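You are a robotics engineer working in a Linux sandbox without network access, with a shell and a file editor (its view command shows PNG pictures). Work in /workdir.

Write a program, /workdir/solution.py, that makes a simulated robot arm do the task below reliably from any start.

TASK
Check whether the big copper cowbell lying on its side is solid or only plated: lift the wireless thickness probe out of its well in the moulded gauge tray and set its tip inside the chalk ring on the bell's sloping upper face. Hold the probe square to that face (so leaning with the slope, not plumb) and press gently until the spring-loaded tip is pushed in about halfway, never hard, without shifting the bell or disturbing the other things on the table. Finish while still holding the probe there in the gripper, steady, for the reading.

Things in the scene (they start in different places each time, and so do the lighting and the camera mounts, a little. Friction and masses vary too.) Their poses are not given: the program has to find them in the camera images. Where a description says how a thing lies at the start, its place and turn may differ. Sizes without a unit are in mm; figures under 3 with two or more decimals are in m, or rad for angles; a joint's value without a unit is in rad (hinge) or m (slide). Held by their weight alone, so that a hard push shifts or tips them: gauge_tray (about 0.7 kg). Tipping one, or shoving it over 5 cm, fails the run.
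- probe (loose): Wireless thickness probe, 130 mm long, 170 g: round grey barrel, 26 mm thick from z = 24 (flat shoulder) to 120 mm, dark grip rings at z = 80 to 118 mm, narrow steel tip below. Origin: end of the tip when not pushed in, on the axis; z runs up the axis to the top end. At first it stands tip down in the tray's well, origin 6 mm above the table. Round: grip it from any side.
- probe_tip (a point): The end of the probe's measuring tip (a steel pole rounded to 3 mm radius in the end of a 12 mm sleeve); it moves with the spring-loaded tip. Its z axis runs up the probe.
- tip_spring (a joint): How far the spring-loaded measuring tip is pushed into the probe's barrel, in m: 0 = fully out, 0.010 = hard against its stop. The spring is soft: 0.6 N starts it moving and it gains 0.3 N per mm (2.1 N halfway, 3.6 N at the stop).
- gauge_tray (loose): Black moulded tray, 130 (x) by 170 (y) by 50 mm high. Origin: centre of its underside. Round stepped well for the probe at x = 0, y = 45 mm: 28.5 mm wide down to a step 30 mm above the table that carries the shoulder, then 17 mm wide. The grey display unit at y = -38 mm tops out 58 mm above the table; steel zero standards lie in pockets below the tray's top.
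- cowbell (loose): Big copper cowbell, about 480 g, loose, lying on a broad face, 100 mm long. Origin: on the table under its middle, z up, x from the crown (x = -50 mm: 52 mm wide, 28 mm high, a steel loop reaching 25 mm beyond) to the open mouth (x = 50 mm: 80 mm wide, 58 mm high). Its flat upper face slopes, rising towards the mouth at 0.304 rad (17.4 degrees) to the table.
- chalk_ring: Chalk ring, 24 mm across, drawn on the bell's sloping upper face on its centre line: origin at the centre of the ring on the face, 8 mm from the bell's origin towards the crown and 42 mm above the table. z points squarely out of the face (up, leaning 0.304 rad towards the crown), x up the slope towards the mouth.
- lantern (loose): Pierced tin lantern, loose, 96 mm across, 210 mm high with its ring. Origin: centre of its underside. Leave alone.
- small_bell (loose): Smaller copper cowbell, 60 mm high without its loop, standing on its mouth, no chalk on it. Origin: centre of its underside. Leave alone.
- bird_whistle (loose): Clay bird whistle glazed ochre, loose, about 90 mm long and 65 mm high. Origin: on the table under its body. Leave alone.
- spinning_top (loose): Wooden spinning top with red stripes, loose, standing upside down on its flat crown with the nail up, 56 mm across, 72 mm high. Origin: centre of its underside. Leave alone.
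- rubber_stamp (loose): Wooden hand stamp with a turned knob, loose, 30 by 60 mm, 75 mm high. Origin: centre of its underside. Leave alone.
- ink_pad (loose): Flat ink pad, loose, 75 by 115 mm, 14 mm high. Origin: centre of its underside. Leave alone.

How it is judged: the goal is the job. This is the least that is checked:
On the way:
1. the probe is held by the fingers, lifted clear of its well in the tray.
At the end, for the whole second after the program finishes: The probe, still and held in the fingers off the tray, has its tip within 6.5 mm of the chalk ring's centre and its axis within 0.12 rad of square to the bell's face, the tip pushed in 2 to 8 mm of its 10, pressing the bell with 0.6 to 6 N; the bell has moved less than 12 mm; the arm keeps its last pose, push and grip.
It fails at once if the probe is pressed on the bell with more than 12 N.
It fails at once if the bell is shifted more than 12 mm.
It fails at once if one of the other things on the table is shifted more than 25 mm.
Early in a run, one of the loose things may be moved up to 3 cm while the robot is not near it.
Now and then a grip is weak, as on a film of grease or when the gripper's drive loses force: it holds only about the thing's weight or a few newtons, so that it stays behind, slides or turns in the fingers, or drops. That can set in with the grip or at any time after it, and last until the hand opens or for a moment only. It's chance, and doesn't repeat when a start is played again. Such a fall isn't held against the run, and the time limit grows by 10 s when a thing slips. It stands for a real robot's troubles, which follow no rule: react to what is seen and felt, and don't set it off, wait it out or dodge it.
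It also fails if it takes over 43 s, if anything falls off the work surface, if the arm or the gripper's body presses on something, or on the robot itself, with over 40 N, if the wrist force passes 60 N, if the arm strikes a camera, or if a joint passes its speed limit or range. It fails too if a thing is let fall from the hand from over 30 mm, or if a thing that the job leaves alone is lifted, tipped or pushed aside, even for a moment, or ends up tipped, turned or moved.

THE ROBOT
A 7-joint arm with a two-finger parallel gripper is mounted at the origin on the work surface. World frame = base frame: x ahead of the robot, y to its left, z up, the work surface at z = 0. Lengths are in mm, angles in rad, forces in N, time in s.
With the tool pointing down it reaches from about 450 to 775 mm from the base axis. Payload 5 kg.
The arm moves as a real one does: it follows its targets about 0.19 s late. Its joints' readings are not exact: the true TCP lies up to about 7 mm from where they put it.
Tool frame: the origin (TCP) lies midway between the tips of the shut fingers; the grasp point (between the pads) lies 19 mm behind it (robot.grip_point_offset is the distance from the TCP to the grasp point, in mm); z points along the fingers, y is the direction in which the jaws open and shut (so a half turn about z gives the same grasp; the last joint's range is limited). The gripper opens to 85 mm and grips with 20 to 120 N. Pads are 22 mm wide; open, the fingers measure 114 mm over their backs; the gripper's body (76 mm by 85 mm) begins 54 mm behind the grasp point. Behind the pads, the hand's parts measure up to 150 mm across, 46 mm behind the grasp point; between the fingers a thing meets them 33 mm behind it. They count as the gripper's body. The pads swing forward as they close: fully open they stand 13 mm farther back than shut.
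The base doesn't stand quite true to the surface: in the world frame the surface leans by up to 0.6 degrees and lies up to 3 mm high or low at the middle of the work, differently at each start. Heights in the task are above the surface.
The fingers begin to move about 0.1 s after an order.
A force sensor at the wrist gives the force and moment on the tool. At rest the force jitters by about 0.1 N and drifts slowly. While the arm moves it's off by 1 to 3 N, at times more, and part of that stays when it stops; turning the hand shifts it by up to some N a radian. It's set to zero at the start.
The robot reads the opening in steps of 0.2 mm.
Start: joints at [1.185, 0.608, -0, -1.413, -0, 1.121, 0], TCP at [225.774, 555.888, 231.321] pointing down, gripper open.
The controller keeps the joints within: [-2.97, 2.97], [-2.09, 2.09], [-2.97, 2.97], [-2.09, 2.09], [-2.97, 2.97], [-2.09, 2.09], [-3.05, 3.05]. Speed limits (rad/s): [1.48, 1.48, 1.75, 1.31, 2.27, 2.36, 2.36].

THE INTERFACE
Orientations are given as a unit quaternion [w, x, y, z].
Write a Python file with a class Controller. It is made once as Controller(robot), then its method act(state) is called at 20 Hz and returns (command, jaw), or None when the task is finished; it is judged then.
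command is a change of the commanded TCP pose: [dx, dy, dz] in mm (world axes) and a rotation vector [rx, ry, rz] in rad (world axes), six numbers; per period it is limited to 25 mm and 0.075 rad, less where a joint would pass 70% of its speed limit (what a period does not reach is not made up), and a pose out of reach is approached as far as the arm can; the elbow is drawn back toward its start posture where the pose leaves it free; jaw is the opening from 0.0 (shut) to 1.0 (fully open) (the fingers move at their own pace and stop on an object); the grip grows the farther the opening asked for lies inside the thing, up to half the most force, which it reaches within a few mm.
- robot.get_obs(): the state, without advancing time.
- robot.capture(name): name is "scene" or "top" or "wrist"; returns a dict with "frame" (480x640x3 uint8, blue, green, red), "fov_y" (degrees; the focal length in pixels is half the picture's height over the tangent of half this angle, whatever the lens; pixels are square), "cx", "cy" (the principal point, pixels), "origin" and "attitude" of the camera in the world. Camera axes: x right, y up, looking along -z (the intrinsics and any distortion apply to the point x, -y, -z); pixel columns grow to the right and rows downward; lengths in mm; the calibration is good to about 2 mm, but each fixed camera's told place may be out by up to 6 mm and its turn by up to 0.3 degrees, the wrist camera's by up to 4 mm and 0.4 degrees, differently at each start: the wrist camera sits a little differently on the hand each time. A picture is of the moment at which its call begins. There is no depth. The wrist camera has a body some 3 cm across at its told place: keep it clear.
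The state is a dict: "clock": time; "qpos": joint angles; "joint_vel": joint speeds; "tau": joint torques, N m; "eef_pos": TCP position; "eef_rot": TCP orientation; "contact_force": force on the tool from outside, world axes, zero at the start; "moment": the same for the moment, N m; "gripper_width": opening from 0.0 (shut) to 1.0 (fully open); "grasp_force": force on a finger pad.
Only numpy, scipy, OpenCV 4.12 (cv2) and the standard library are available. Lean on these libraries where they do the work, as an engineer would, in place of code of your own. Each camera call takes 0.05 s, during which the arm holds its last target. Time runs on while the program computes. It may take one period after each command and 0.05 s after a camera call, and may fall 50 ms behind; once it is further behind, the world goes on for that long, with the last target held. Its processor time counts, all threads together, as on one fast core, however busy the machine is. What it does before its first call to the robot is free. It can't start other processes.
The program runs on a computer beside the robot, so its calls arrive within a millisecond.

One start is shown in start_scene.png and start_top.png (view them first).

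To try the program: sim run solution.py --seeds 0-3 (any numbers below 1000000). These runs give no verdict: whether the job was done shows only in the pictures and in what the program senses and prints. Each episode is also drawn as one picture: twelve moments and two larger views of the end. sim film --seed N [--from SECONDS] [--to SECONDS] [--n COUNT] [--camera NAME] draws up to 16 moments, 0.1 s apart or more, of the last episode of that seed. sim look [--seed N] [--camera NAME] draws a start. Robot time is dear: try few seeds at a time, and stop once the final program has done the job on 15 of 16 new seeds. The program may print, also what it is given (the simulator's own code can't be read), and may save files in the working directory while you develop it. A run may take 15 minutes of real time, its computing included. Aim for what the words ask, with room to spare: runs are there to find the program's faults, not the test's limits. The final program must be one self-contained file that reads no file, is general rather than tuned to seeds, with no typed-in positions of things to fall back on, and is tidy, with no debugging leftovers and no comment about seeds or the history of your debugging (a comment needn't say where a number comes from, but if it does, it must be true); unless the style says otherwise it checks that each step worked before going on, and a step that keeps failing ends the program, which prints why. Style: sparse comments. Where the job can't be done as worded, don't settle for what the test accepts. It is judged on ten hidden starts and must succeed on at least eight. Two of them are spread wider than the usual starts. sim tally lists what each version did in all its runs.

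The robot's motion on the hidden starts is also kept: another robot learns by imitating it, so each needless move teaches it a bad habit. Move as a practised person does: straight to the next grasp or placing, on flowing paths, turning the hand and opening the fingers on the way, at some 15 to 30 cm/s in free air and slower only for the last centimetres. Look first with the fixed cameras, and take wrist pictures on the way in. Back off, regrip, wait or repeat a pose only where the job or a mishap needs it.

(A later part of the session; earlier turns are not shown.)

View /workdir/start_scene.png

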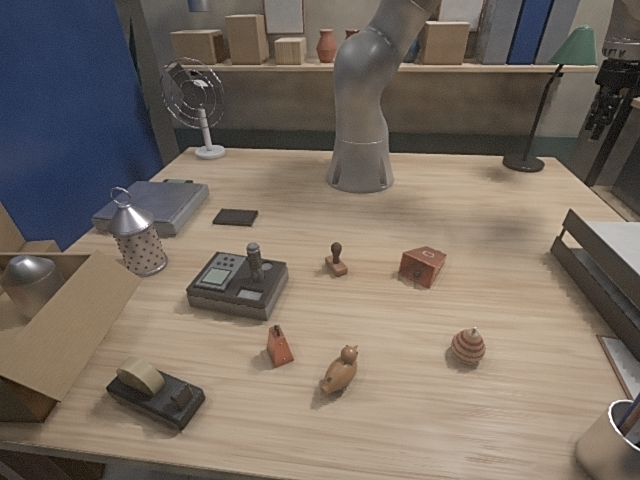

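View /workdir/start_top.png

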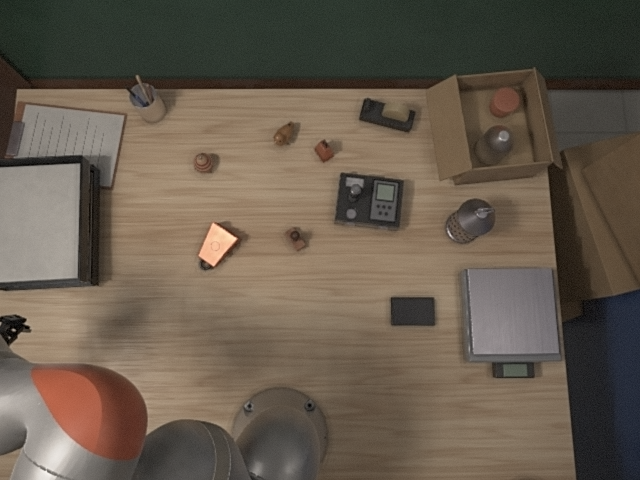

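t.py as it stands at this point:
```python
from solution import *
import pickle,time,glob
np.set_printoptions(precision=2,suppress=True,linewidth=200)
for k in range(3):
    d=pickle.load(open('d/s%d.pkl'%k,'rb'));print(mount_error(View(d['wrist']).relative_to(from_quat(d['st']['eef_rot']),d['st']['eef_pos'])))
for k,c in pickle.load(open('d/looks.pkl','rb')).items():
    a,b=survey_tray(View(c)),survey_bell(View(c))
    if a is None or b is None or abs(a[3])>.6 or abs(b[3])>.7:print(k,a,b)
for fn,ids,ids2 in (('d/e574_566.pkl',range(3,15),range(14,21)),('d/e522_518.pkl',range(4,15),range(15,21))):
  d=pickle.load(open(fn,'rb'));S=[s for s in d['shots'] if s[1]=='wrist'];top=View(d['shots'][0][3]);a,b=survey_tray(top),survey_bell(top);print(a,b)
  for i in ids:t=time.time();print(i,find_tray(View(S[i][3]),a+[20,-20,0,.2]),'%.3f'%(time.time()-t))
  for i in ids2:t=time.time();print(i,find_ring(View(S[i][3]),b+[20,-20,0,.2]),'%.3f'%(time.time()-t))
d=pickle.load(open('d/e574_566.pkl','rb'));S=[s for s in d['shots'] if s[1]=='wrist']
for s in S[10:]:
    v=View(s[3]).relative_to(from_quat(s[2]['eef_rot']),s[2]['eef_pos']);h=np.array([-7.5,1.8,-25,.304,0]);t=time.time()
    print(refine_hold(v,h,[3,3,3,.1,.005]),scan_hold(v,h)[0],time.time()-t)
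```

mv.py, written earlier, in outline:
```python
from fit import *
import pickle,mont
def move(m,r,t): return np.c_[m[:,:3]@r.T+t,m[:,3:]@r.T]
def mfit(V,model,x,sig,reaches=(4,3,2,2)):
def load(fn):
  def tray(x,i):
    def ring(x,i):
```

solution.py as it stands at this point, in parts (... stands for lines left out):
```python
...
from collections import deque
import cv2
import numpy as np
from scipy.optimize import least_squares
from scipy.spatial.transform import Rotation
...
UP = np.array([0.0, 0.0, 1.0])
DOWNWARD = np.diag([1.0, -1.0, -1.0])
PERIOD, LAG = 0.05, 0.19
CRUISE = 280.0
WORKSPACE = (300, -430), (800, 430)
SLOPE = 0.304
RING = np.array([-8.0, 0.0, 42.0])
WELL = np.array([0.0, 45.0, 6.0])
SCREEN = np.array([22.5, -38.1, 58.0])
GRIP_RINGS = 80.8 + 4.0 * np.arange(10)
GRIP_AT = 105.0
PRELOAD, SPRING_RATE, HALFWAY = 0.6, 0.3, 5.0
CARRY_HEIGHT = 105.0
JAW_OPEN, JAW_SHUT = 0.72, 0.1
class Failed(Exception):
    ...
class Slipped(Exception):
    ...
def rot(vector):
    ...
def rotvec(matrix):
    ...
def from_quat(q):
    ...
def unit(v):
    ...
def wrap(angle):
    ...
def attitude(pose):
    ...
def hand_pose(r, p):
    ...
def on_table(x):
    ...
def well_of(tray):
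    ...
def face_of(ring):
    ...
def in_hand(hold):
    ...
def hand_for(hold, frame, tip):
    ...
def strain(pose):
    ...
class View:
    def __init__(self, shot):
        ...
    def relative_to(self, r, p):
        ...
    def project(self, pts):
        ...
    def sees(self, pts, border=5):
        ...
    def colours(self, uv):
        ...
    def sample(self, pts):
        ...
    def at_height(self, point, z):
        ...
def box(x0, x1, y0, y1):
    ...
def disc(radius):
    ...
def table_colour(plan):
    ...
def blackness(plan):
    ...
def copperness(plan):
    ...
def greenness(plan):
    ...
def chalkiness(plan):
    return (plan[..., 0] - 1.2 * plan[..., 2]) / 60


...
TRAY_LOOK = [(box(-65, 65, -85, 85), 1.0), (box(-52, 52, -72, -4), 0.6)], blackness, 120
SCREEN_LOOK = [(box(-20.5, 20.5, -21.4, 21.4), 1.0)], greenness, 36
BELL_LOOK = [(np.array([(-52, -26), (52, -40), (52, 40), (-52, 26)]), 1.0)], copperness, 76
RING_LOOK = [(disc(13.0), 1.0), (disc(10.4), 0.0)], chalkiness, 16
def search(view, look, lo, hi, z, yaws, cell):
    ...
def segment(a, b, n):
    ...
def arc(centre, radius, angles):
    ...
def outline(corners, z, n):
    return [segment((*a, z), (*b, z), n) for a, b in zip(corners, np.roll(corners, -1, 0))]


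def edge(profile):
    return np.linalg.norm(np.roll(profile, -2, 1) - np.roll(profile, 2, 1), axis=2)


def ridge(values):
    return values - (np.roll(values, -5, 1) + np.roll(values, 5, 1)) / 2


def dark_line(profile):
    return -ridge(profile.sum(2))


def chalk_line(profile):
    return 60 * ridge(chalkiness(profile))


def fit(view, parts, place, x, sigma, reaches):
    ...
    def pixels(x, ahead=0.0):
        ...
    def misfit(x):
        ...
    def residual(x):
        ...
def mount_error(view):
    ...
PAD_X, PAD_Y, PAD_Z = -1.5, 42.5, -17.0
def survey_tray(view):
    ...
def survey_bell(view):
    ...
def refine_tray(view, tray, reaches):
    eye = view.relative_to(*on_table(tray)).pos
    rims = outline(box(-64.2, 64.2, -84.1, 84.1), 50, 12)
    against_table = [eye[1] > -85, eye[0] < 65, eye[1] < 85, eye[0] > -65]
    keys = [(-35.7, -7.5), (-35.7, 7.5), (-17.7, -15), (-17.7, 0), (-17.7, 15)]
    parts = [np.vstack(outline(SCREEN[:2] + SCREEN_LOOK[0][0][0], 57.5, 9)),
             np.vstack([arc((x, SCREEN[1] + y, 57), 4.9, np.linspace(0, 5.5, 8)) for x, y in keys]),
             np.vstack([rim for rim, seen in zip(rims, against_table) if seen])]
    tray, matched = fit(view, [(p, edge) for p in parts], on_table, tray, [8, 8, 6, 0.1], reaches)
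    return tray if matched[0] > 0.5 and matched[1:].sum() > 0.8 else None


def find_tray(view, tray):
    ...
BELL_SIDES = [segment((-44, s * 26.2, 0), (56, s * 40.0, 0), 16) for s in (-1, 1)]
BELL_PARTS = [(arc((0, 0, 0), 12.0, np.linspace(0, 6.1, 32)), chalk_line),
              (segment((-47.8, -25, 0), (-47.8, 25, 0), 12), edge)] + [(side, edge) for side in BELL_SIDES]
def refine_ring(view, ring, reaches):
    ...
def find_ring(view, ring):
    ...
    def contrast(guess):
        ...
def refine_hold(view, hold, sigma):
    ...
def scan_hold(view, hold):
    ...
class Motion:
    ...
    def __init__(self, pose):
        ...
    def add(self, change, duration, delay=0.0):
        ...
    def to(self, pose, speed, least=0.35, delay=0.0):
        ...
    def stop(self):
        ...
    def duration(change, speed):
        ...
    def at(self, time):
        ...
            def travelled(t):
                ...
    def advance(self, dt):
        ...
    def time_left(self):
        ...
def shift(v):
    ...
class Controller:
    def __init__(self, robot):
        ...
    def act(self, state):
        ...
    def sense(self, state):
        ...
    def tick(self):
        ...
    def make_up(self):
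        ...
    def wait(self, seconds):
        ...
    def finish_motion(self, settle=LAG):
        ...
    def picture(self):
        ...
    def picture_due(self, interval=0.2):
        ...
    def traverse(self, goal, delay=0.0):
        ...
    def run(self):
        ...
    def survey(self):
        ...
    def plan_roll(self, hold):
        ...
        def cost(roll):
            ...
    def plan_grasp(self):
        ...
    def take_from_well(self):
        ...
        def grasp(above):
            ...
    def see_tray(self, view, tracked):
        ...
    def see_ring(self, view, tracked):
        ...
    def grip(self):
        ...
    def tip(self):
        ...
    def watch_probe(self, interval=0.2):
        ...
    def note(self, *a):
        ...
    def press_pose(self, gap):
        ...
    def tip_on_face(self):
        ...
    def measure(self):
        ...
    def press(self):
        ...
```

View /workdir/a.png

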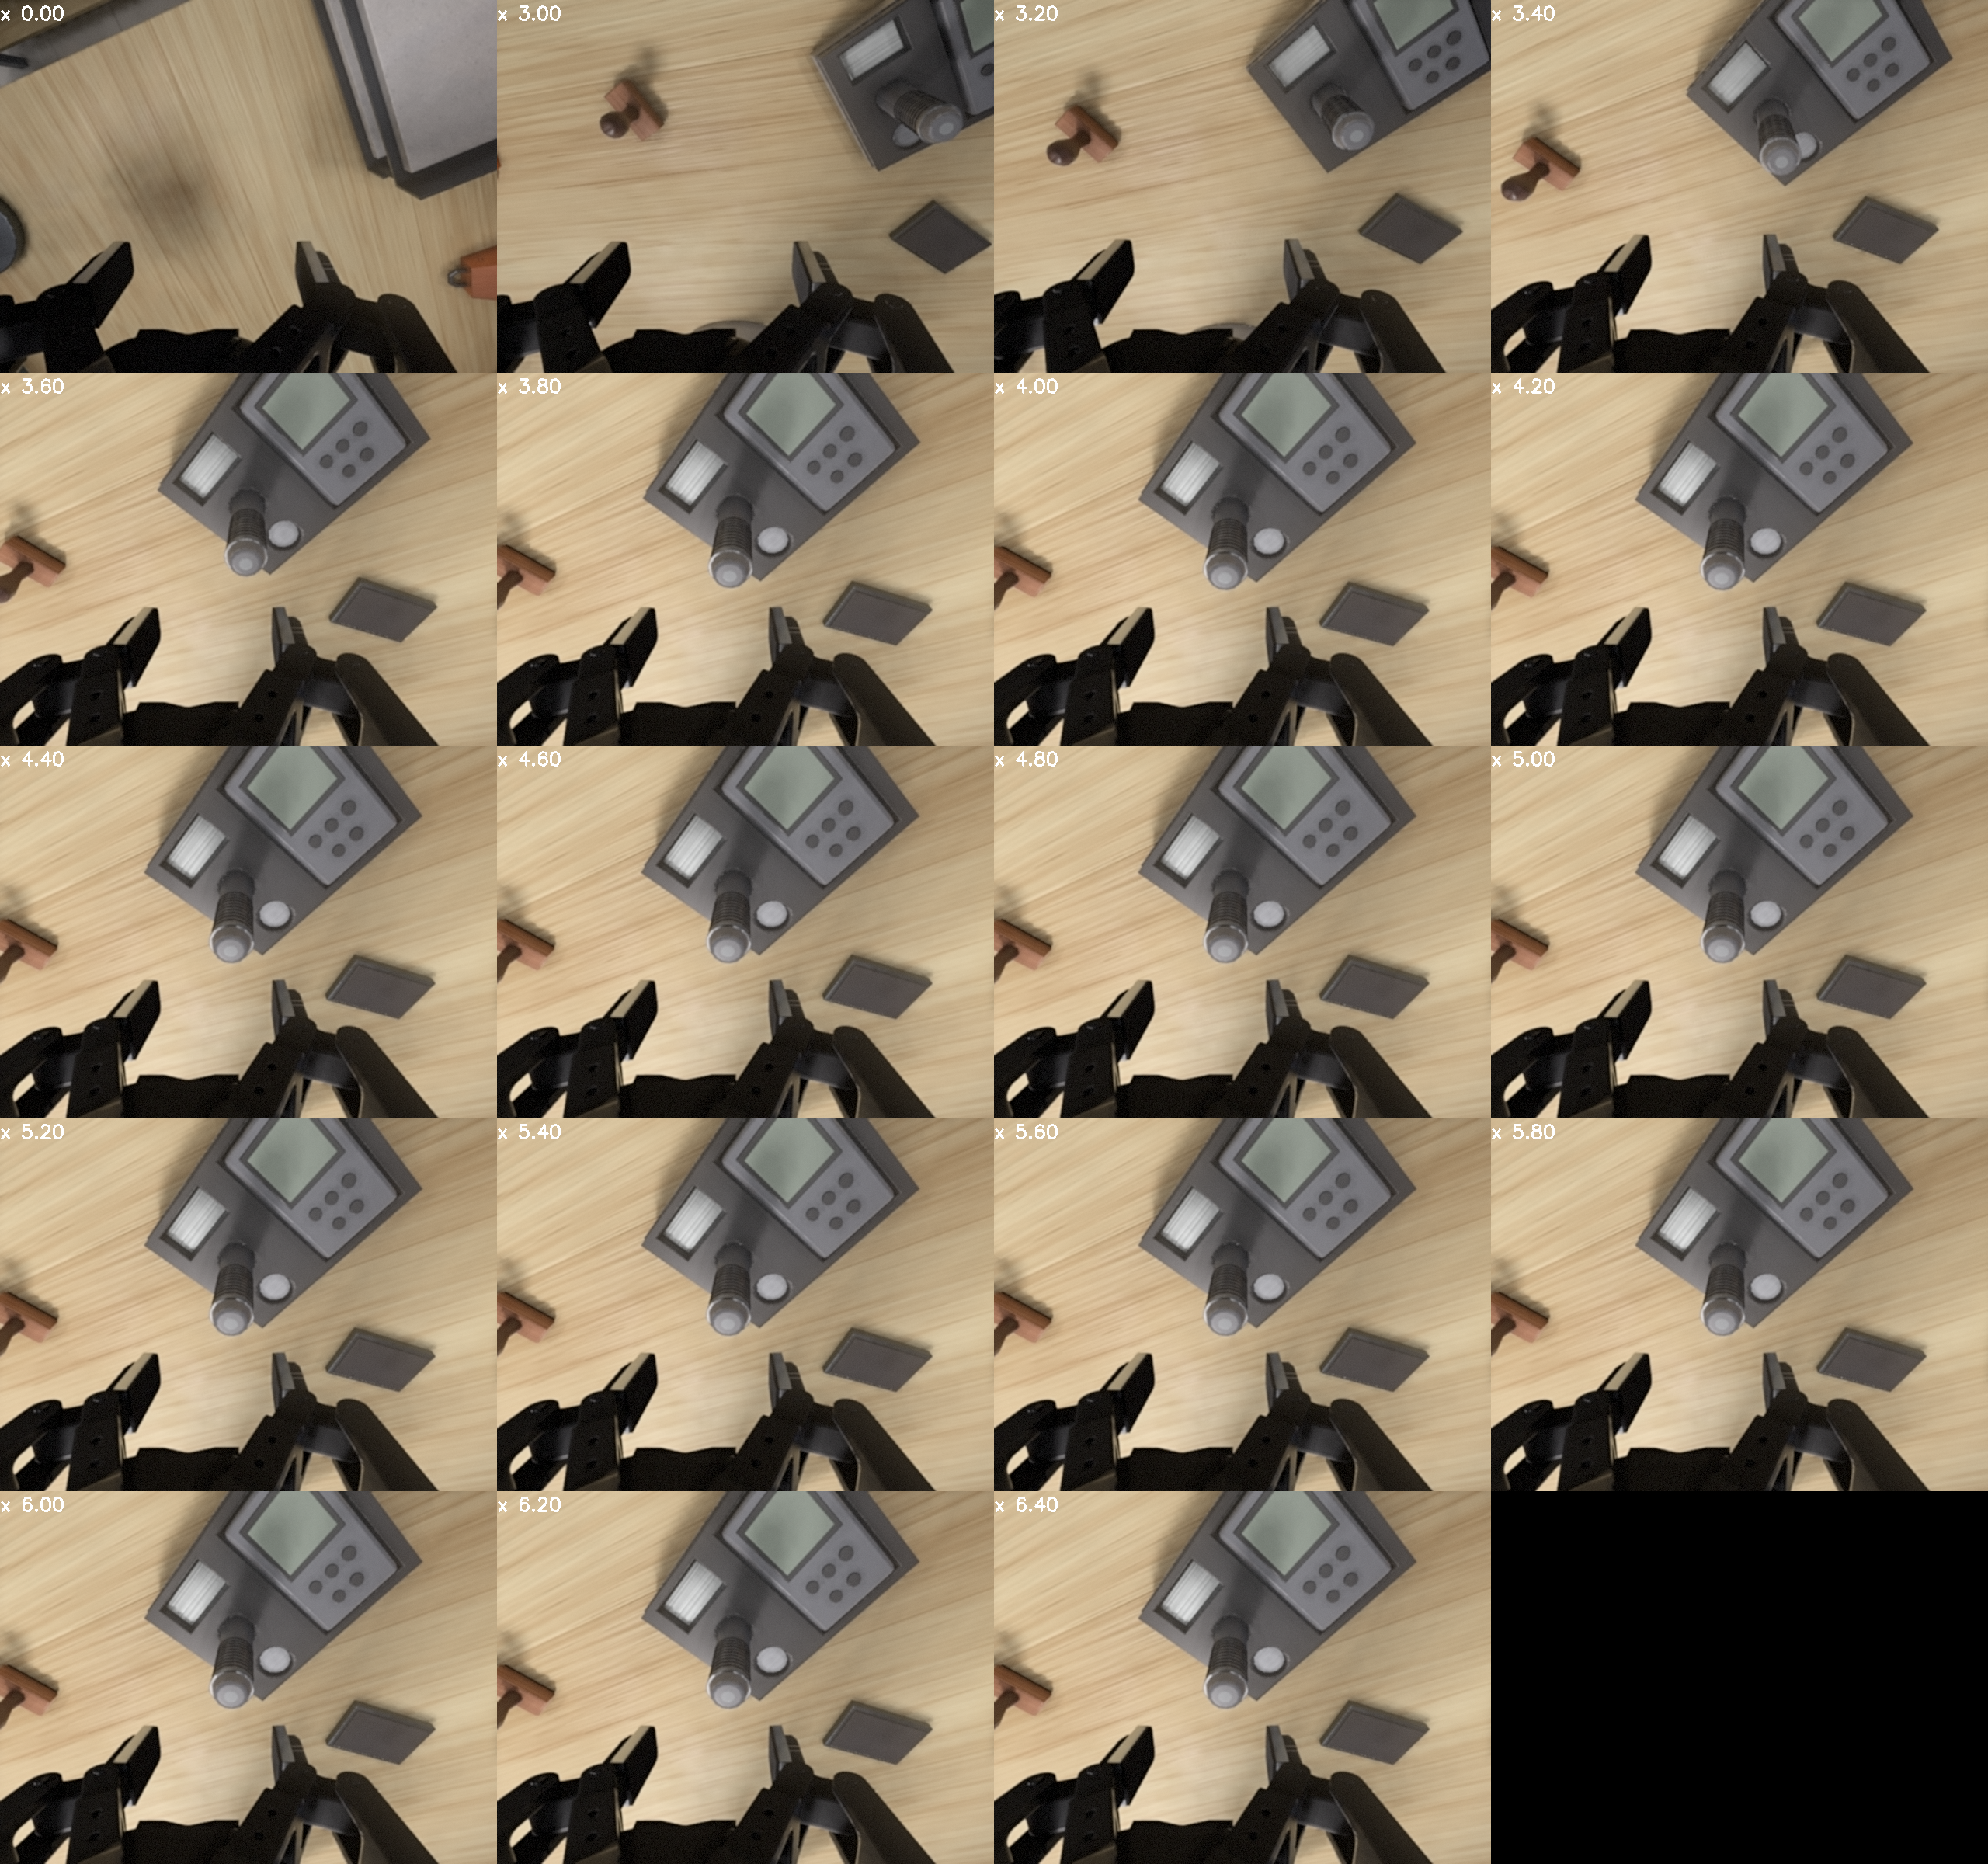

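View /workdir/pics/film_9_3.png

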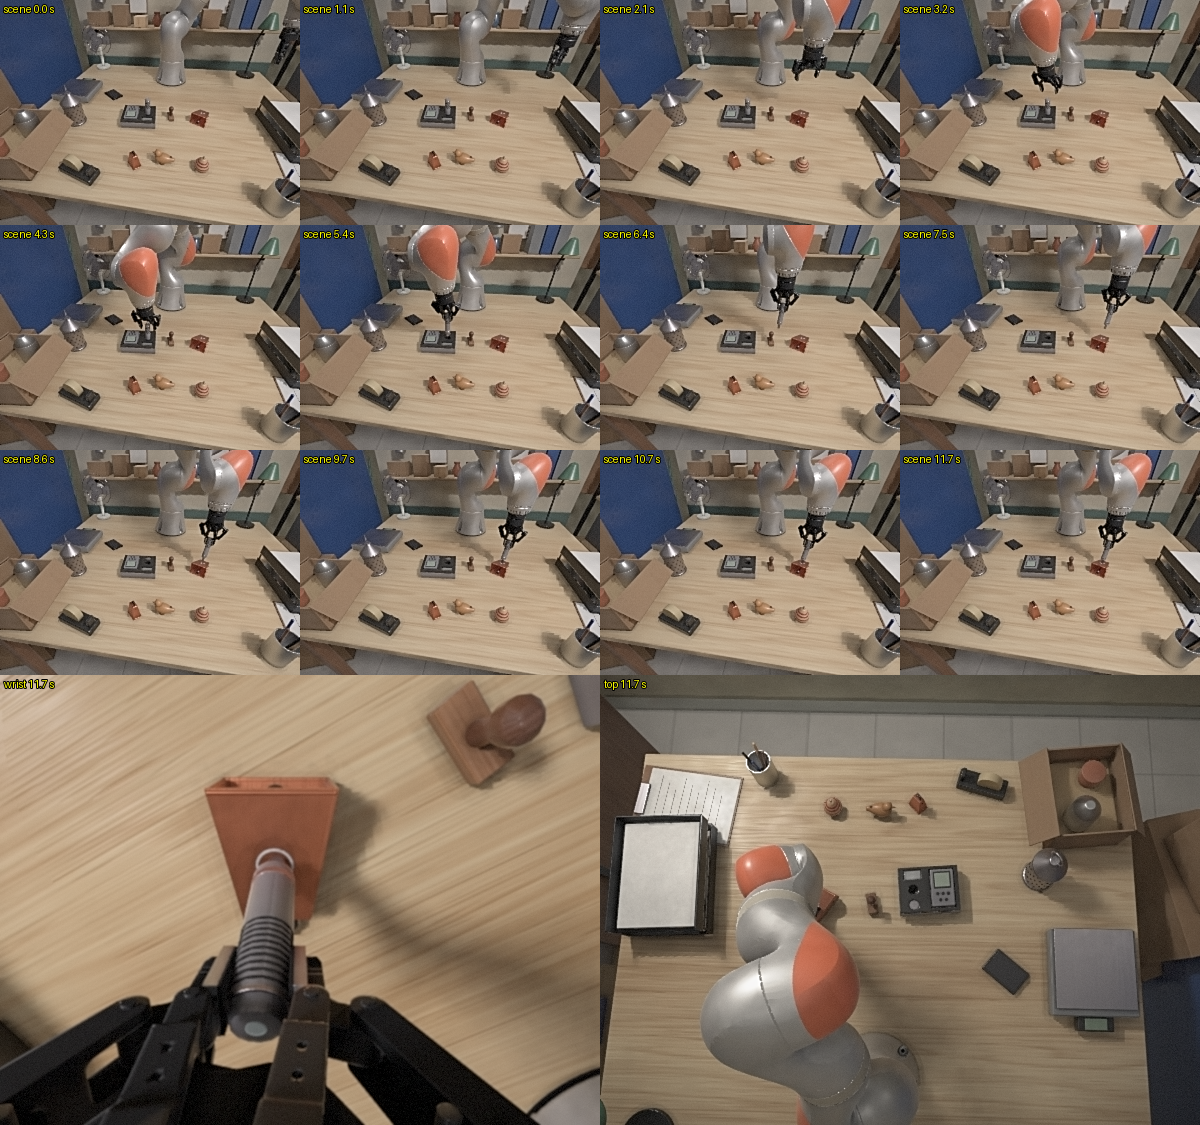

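```bash
cd /workdir; cat > t.py <<'E'
from solution import *
import pickle,time,glob
from scipy.signal import lfilter
np.set_printoptions(precision=2,suppress=True,linewidth=200)
d=pickle.load(open('d/r2122_739_65.pkl','rb'));v=View(d['shots'][8][3]);tray=np.array([524,-266,0,.44])
r,t=on_table(tray);s=r@SCREEN+t
print(search(v,SCREEN_LOOK,s[:2]-70,s[:2]+70,58,.44+np.radians(np.arange(-40,41,4)),1.5),s)
print(v.img[30:60:8,370:430:8].reshape(-1,3).T)
for fn in ('d/r2108_786_104.pkl','d/r2094_675_93.pkl','d/r2182_930_98.pkl'):
  d=pickle.load(open(fn,'rb'));ring=d['notes'][-1][3]
  for s in d['shots'][-8:]:
    v=View(s[3]);v.pos+=from_quat(s[2]['eef_rot'])@d['mount'];print(*fit(v,BELL_PARTS,face_of,ring,[8,8,5,.1],(5,3,2)))
  L=d['log'];C=np.array([c[0][:3] for c in d['cmds'][:-1]]);P=np.array([l['eef_pos'] for l in L]);T=np.array([l['clock'] for l in L])
  cmd=P[0]+np.cumsum(C,0);ts=T[1:]-.05
  tt=np.arange(0,T[-1]+.01,.005);u=np.vstack([P[:1],cmd])[np.searchsorted(ts,tt+1e-6)]
  def sim(x):
    y=u-P[0]
    for tau in x[1:]:a=np.exp(-.005/tau);y=lfilter([1-a],[1,-a],y,axis=0)
    return np.array([np.interp(T-x[0],tt,c) for c in y.T]).T+P[0]-P
  r=least_squares(lambda x:sim(x).ravel(),[.06,.1,.03],loss='soft_l1');print(r.x*1000);e=sim(r.x);print(e[::10].T)
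E
python3 t.py
```

```text
(0.8657417893409729, array([ 565.59, -300.89,   58.  ,    0.44])) [ 560.59 -290.89   58.  ]
[[130 130 137 140 142 141 137  84 123 128 134 143 142 140 139 136 123 128 134 142 144 141 137 139 122 128 135 142 143 139 140  85]
 [140 139 146 149 151 150 146  87 132 137 144 152 151 150 148 144 132 137 144 151 154 151 146 147 131 137 145 152 152 149 150  86]
 [133 132 139 142 145 144 140  86 126 130 137 145 144 143 141 138 125 131 137 144 147 143 140 141 125 130 138 145 145 142 143  86]]
[476.2  179.28  55.76  -0.48] [0.34 0.92 0.94 1.  ]
[474.36 181.93  52.34  -0.49] [0.31 0.75 0.75 1.  ]
[474.42 182.59  52.15  -0.49] [0.38 0.17 1.   1.  ]
[474.58 182.82  52.48  -0.49] [0.34 0.25 0.94 1.  ]
[474.36 182.92  52.04  -0.49] [0.44 0.   0.94 1.  ]
[474.   183.2   50.86  -0.49] [0.22 0.25 0.94 1.  ]
[474.15 183.16  50.71  -0.49] [0.16 0.25 0.94 1.  ]
[474.76 182.73  51.    -0.49] [0.   0.83 0.94 1.  ]
[72.15 92.18 53.24]
[[ 0.   -0.22 -0.95 -0.93 -0.97 -1.1  -0.02 -0.12  0.02  0.03 -0.32 -0.93 -0.61 -0.09  0.08  0.02  0.04  0.05  0.04]
 [ 0.   -0.11 -0.27 -0.27 -0.31 -0.44 -0.07  0.07  0.01  0.01 -0.02 -0.4  -0.14 -0.03  0.03  0.01  0.01  0.02  0.01]
 [ 0.    0.01 -0.01  0.05  0.05 -0.03 -0.06 -0.   -0.01  0.04  0.13  0.04  0.08  0.1   0.02  0.04  0.05  0.02 -0.01]]
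[ 531.36 -178.3    40.     -0.65] [0.12 0.83 1.   0.69]
[ 532.85 -176.93   39.74   -0.64] [0.03 0.92 1.   0.38]
[ 533.22 -177.22   41.82   -0.65] [0.25 0.67 0.94 1.  ]
[ 536.08 -178.27   46.25   -0.65] [0.75 0.25 0.94 1.  ]
[ 536.31 -178.24   46.25   -0.65] [0.62 0.17 1.   1.  ]
[ 536.31 -178.09   46.16   -0.64] [0.75 0.   0.88 0.94]
[ 533.92 -175.95   42.91   -0.64] [0.28 0.25 0.62 1.  ]
[ 535.14 -177.89   47.98   -0.63] [0.03 0.5  0.56 0.94]
[ 76.76 106.57  36.37]
[[ 0.   -0.23 -1.14 -1.06 -0.89 -0.08  0.02 -0.03 -0.02 -0.54 -1.16 -0.55 -0.38 -0.3  -0.29 -0.29 -0.29]
 [ 0.   -0.09 -0.04 -0.22 -0.16  0.04  0.04 -0.06 -0.06  0.05 -0.91 -1.   -1.48 -1.51 -1.53 -1.52 -1.52]
 [ 0.    0.03  0.08  0.04 -0.05  0.03  0.23 -0.16  0.07 -0.15  0.01  0.   -0.04  0.01 -0.03 -0.04 -0.08]]
[ 559.99 -163.6    55.44    0.3 ] [0.19 0.92 1.   1.  ]
[ 558.93 -165.1    51.3     0.32] [0.12 1.   0.69 0.81]
[ 559.83 -164.39   50.81    0.3 ] [0.5 0.5 1.  1. ]
[ 560.83 -164.29   51.94    0.3 ] [0.47 0.42 1.   1.  ]
[ 560.29 -164.33   51.29    0.3 ] [0.66 0.   1.   1.  ]
[ 557.73 -165.17   48.13    0.31] [0.22 0.25 0.75 1.  ]
[ 560.31 -165.04   52.61    0.32] [0.25 0.25 0.88 1.  ]
[ 560.56 -165.35   53.91    0.31] [0.09 0.67 0.56 1.  ]
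[ 76.7  106.7   36.29]
[[ 0.   -0.19 -1.09 -1.02 -1.02 -0.13 -0.01  0.01 -0.04 -0.29 -1.09 -0.81 -0.43 -0.32 -0.31 -0.31 -0.31 -0.31]
 [ 0.   -0.1  -0.07 -0.25 -0.01  0.08  0.03  0.02 -0.02 -0.09 -0.86 -1.03 -1.42 -1.62 -1.57 -1.61 -1.57 -1.55]
 [ 0.    0.05  0.08  0.03 -0.    0.07  0.23  0.05  0.15 -0.2  -0.03  0.05  0.07  0.09 -0.02 -0.01 -0.05 -0.08]]
```

```bash
cd /workdir; python3 - <<'E'
s=open('solution.py').read()
s=s.replace("plan[..., 0] - 1.2 * plan[..., 2]) / 60","plan[..., 0] - 0.7 * plan[..., 2]) / 60")
s=s.replace("return values - (np.roll(values, -5, 1) + np.roll(values, 5, 1)) / 2","return values - (np.roll(values, -half_width, 1) + np.roll(values, half_width, 1)) / 2").replace("def ridge(values)","def ridge(values, half_width)")
s=s.replace("-ridge(profile.sum(2))","-ridge(profile.sum(2), 5)").replace("60 * ridge(chalkiness(profile))","ridge(cv2.blur(120 * chalkiness(profile), (3, 1)), 6)")
s=s.replace('''def ridge(''','''def dimming(profile):
    """A step down in brightness towards the outside of an anticlockwise outline seen from above."""
    grey = profile.mean(2) * 1.7
    return np.roll(grey, -2, 1) - np.roll(grey, 2, 1)


def brightening(profile):
    return -dimming(profile)


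def ridge(''')
s=s.replace("[(p, edge) for p in parts], on_table","list(zip(parts, (dimming, brightening, brightening))), on_table")
open('solution.py','w').write(s)
E
cat > off.py <<'E'
import solution as so
from solution import *
import pickle,time,glob,sys
np.set_printoptions(precision=2,suppress=True,linewidth=200)
_fit=so.fit
def fit2(*a):
    r=_fit(*a);fit2.last=r;return r
so.fit=fit2
def views(d):
    for _,n,st,c in d['shots']:
        if n=='wrist':
            v=View(c);v.pos+=from_quat(st['eef_rot'])@d['mount'];yield round(st['clock'],2),v,st
if __name__=='__main__':
 for fn in sys.argv[1:]:
  d=pickle.load(open(fn,'rb'));V={t:v for t,v,_ in views(d)};top=View([c for _,n,_,c in d['shots'] if n=='top'][0]);a,b=survey_tray(top),survey_bell(top);print(fn,a,b)
  for n in d['notes'][:40]:
    if n[1]=='tray' and n[0]<4.2:r=find_tray(V[round(n[0],2)],a);print('T %.2f'%n[0],r is not None,*fit2.last)
    if n[1]=='ring':r=find_ring(V[round(n[0],2)],b);print('R %.2f'%n[0],r is not None,*fit2.last)
E
python3 - <<'E'
s=open('/workdir/off.py').read().replace("so.fit=fit2","so.fit=fit2;fit2.last=()");open('/workdir/off.py','w').write(s)
E
python3 off.py d/r*.pkl
```

```text
d/r2094_675_93.pkl [552.   146.     0.    -0.44] [ 535.53 -174.3    42.     -0.63]
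T 1.80 True [546.04 145.9   12.1   -0.43] [0.81 0.95 1.  ]
T 2.00 True [546.69 144.73  10.14  -0.43] [1.   0.97 0.92]
T 2.20 True [546.06 144.03   7.74  -0.43] [1.   1.   0.67]
T 2.40 True [545.79 144.78   7.07  -0.43] [1.   0.9  0.96]
T 2.60 True [545.5  145.3    6.94  -0.43] [1.   0.97 0.83]
T 2.80 True [545.46 145.41   6.93  -0.43] [1.   0.95 0.79]
R 5.95 True [ 530.98 -180.91   42.47   -0.66] [1.   0.67 0.56 1.  ]
R 6.15 True [ 532.88 -179.13   45.4    -0.64] [1.   0.83 0.69 0.75]
R 6.35 True [ 534.08 -178.04   43.95   -0.65] [1.   0.25 0.94 1.  ]
R 6.55 True [ 534.76 -177.37   44.44   -0.64] [1.   0.5  0.94 1.  ]
R 6.75 True [ 534.88 -177.28   44.51   -0.64] [1.   0.33 0.94 1.  ]
R 6.95 True [ 534.85 -177.18   44.44   -0.64] [1.   0.25 0.81 1.  ]
R 7.15 True [ 534.93 -177.45   46.65   -0.63] [0.88 0.25 0.5  0.94]
R 9.30 True [ 534.9  -177.68   47.53   -0.63] [0.66 0.5  0.56 1.  ]
d/r2108_786_104.pkl [ 520.   -146.      0.      0.09] [465.69 175.25  42.    -0.42]
T 2.60 True [ 520.83 -143.84    2.37    0.07] [0.53 0.93 0.5 ]
T 2.80 True [ 521.92 -142.9     3.37    0.06] [1.   0.95 0.83]
T 3.00 True [ 523.72 -141.33    6.07    0.06] [0.75 0.97 0.78]
T 3.20 True [ 524.23 -141.31    6.16    0.07] [0.75 0.97 0.64]
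T 3.40 True [ 524.4  -141.35    6.27    0.07] [0.75 0.97 0.53]
T 3.60 True [ 524.62 -141.37    6.52    0.07] [0.72 0.97 0.58]
R 6.45 True [474.58 183.1   48.25  -0.49] [1.   0.67 1.   1.  ]
R 6.65 True [473.72 183.73  47.39  -0.49] [1.   0.83 0.5  1.  ]
R 6.85 True [473.14 183.79  47.73  -0.49] [1.   0.75 0.62 1.  ]
R 7.05 True [472.65 183.95  48.32  -0.5 ] [1.   0.25 1.   1.  ]
R 7.25 True [472.58 184.25  48.11  -0.5 ] [1.   0.17 1.   1.  ]
R 7.45 True [472.55 184.17  48.32  -0.49] [1.   0.25 1.   1.  ]
R 7.65 True [472.66 184.22  47.76  -0.49] [1.   0.17 1.   1.  ]
R 7.85 True [472.69 184.19  48.12  -0.49] [0.97 0.17 1.   1.  ]
R 10.40 True [472.93 183.92  48.54  -0.49] [0.62 0.58 1.   1.  ]
d/r2122_739_65.pkl [ 524.   -266.      0.      0.44] [510.04 271.84  42.    -0.1 ]
T 3.00 False [472.93 183.92  48.54  -0.49] [0.62 0.58 1.   1.  ]
T 3.20 False [ 528.31 -276.69    9.06    0.43] [0.5  0.93 0.67]
T 3.40 False [ 529.17 -276.96    9.2     0.43] [0.5  0.95 0.78]
T 3.60 False [ 529.68 -277.17    9.02    0.43] [0.5  0.95 0.42]
T 3.80 False [ 530.69 -276.95   10.86    0.43] [0.5  0.97 0.58]
T 4.00 False [ 529.7  -277.31    8.81    0.43] [0.5  0.93 0.46]
d/r2182_930_98.pkl [572.   142.     0.    -0.44] [ 558.39 -163.47   42.      0.31]
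T 1.85 True [566.84 141.49  10.15  -0.51] [0.75 0.95 0.92]
T 2.05 True [566.37 141.82   9.48  -0.49] [1.   1.   0.64]
T 2.25 True [566.59 142.31   9.54  -0.49] [1.   1.   0.67]
T 2.45 True [566.76 142.82   9.74  -0.49] [1.   0.95 1.  ]
T 2.65 True [566.92 143.18  10.07  -0.49] [1.   0.97 0.83]
T 2.85 True [566.97 143.1    9.96  -0.49] [1.   0.97 0.79]
T 3.05 True [566.9  142.99   9.87  -0.49] [1.   0.97 0.75]
R 6.10 True [ 557.82 -164.12   51.94    0.3 ] [1.   0.67 1.   1.  ]
R 6.30 True [ 558.56 -164.44   52.65    0.3 ] [1.   0.83 1.   1.  ]
R 6.50 True [ 558.35 -165.04   49.23    0.31] [1.   1.   0.88 0.88]
R 6.70 True [ 558.8  -164.79   49.07    0.31] [1.   0.5  0.94 1.  ]
R 6.90 True [ 558.94 -164.91   49.49    0.31] [1.   0.33 1.   1.  ]
R 7.10 True [ 558.92 -164.8    49.33    0.31] [1.   0.25 1.   1.  ]
R 7.30 True [ 558.86 -164.9    49.41    0.31] [0.88 0.17 0.94 1.  ]
R 7.50 True [ 559.14 -165.11   50.63    0.31] [0.84 0.25 0.69 1.  ]
R 9.80 True [ 559.09 -165.29   50.64    0.31] [0.62 0.67 0.62 1.  ]
```

```bash
cd /workdir; cat > t.py <<'E'
from mv import *
import off,solution as so
o=[]
for fn,ts,x0 in (('d/r2122_739_65.pkl',(3.3,4.1),[529.7,-277.2,9,.43]),('d/r2108_786_104.pkl',(2.9,3.7),[524.4,-141.3,6.2,.07]),('d/r2094_675_93.pkl',(2.3,2.9),[545.5,145.3,7,-.43]),('d/r2182_930_98.pkl',(2.3,3.1),[566.9,143,10,-.49])):
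  d=pickle.load(open(fn,'rb'));V=[v for t,v,_ in off.views(d) if ts[0]<t<ts[1]]
  for v in V:v.at=v.colours
  def tray(x,i):
    r,t=on_table(x);c=(V[i].pos-t)@r
    E=outline(np.c_[box(-64.2,64.2,-84.1,84.1),[50]*4],14);far=[c[1]>-85,c[0]<65,c[1]<85,c[0]>-65]
    P=[(e,so.brightening) for e,f in zip(E,far) if f]+[(e,so.dimming) for e in outline(np.c_[box(*x[4:8]),[58]*4],10)]
    for b in ((-35.7,7.5),(-35.7,-7.5),(-17.7,0),(-17.7,15),(-17.7,-15)): P.append((arc(4.9,57,np.linspace(0,6,8))+[b[0],b[1]-38.1,0,0,0,0],so.brightening))
    return [(move(p,r,t),k) for p,k in P]
  x=mfit(V,tray,x0+[2,43,-59.5,-16.7],[5,5,5,.1]+[2]*4);print(x)
  fit(V[-1],tray(x,len(V)-1),lambda y:(np.eye(3),np.zeros(3)),np.zeros(1),[1],(2,));o.append(draw(V[-1],3))
  r,t=on_table(x);X,Y=np.meshgrid(np.arange(-80,80,.25),np.arange(95,-95,-.25));o.append(V[-1].sample(np.dstack([X,Y,X*0+58])@r.T+t).astype('u1'))
cv2.imwrite('a.png',mont.mont(o,4))
E
python3 t.py
```

View /workdir/a.png

```text
med 0.16989711410605013
[ 529.65 -277.14    9.      0.43    2.21   42.15  -58.83  -16.91]
med 0.20470936179817292
[ 524.9  -141.37    6.77    0.06    1.99   42.02  -58.73  -16.58]
med 0.18809312590054844
[547.11 145.96   8.79  -0.43   2.    42.37 -58.99 -16.53]
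med 0.10312035577342099
[567.01 143.16  10.01  -0.49   2.17  43.05 -59.22 -16.61]
```

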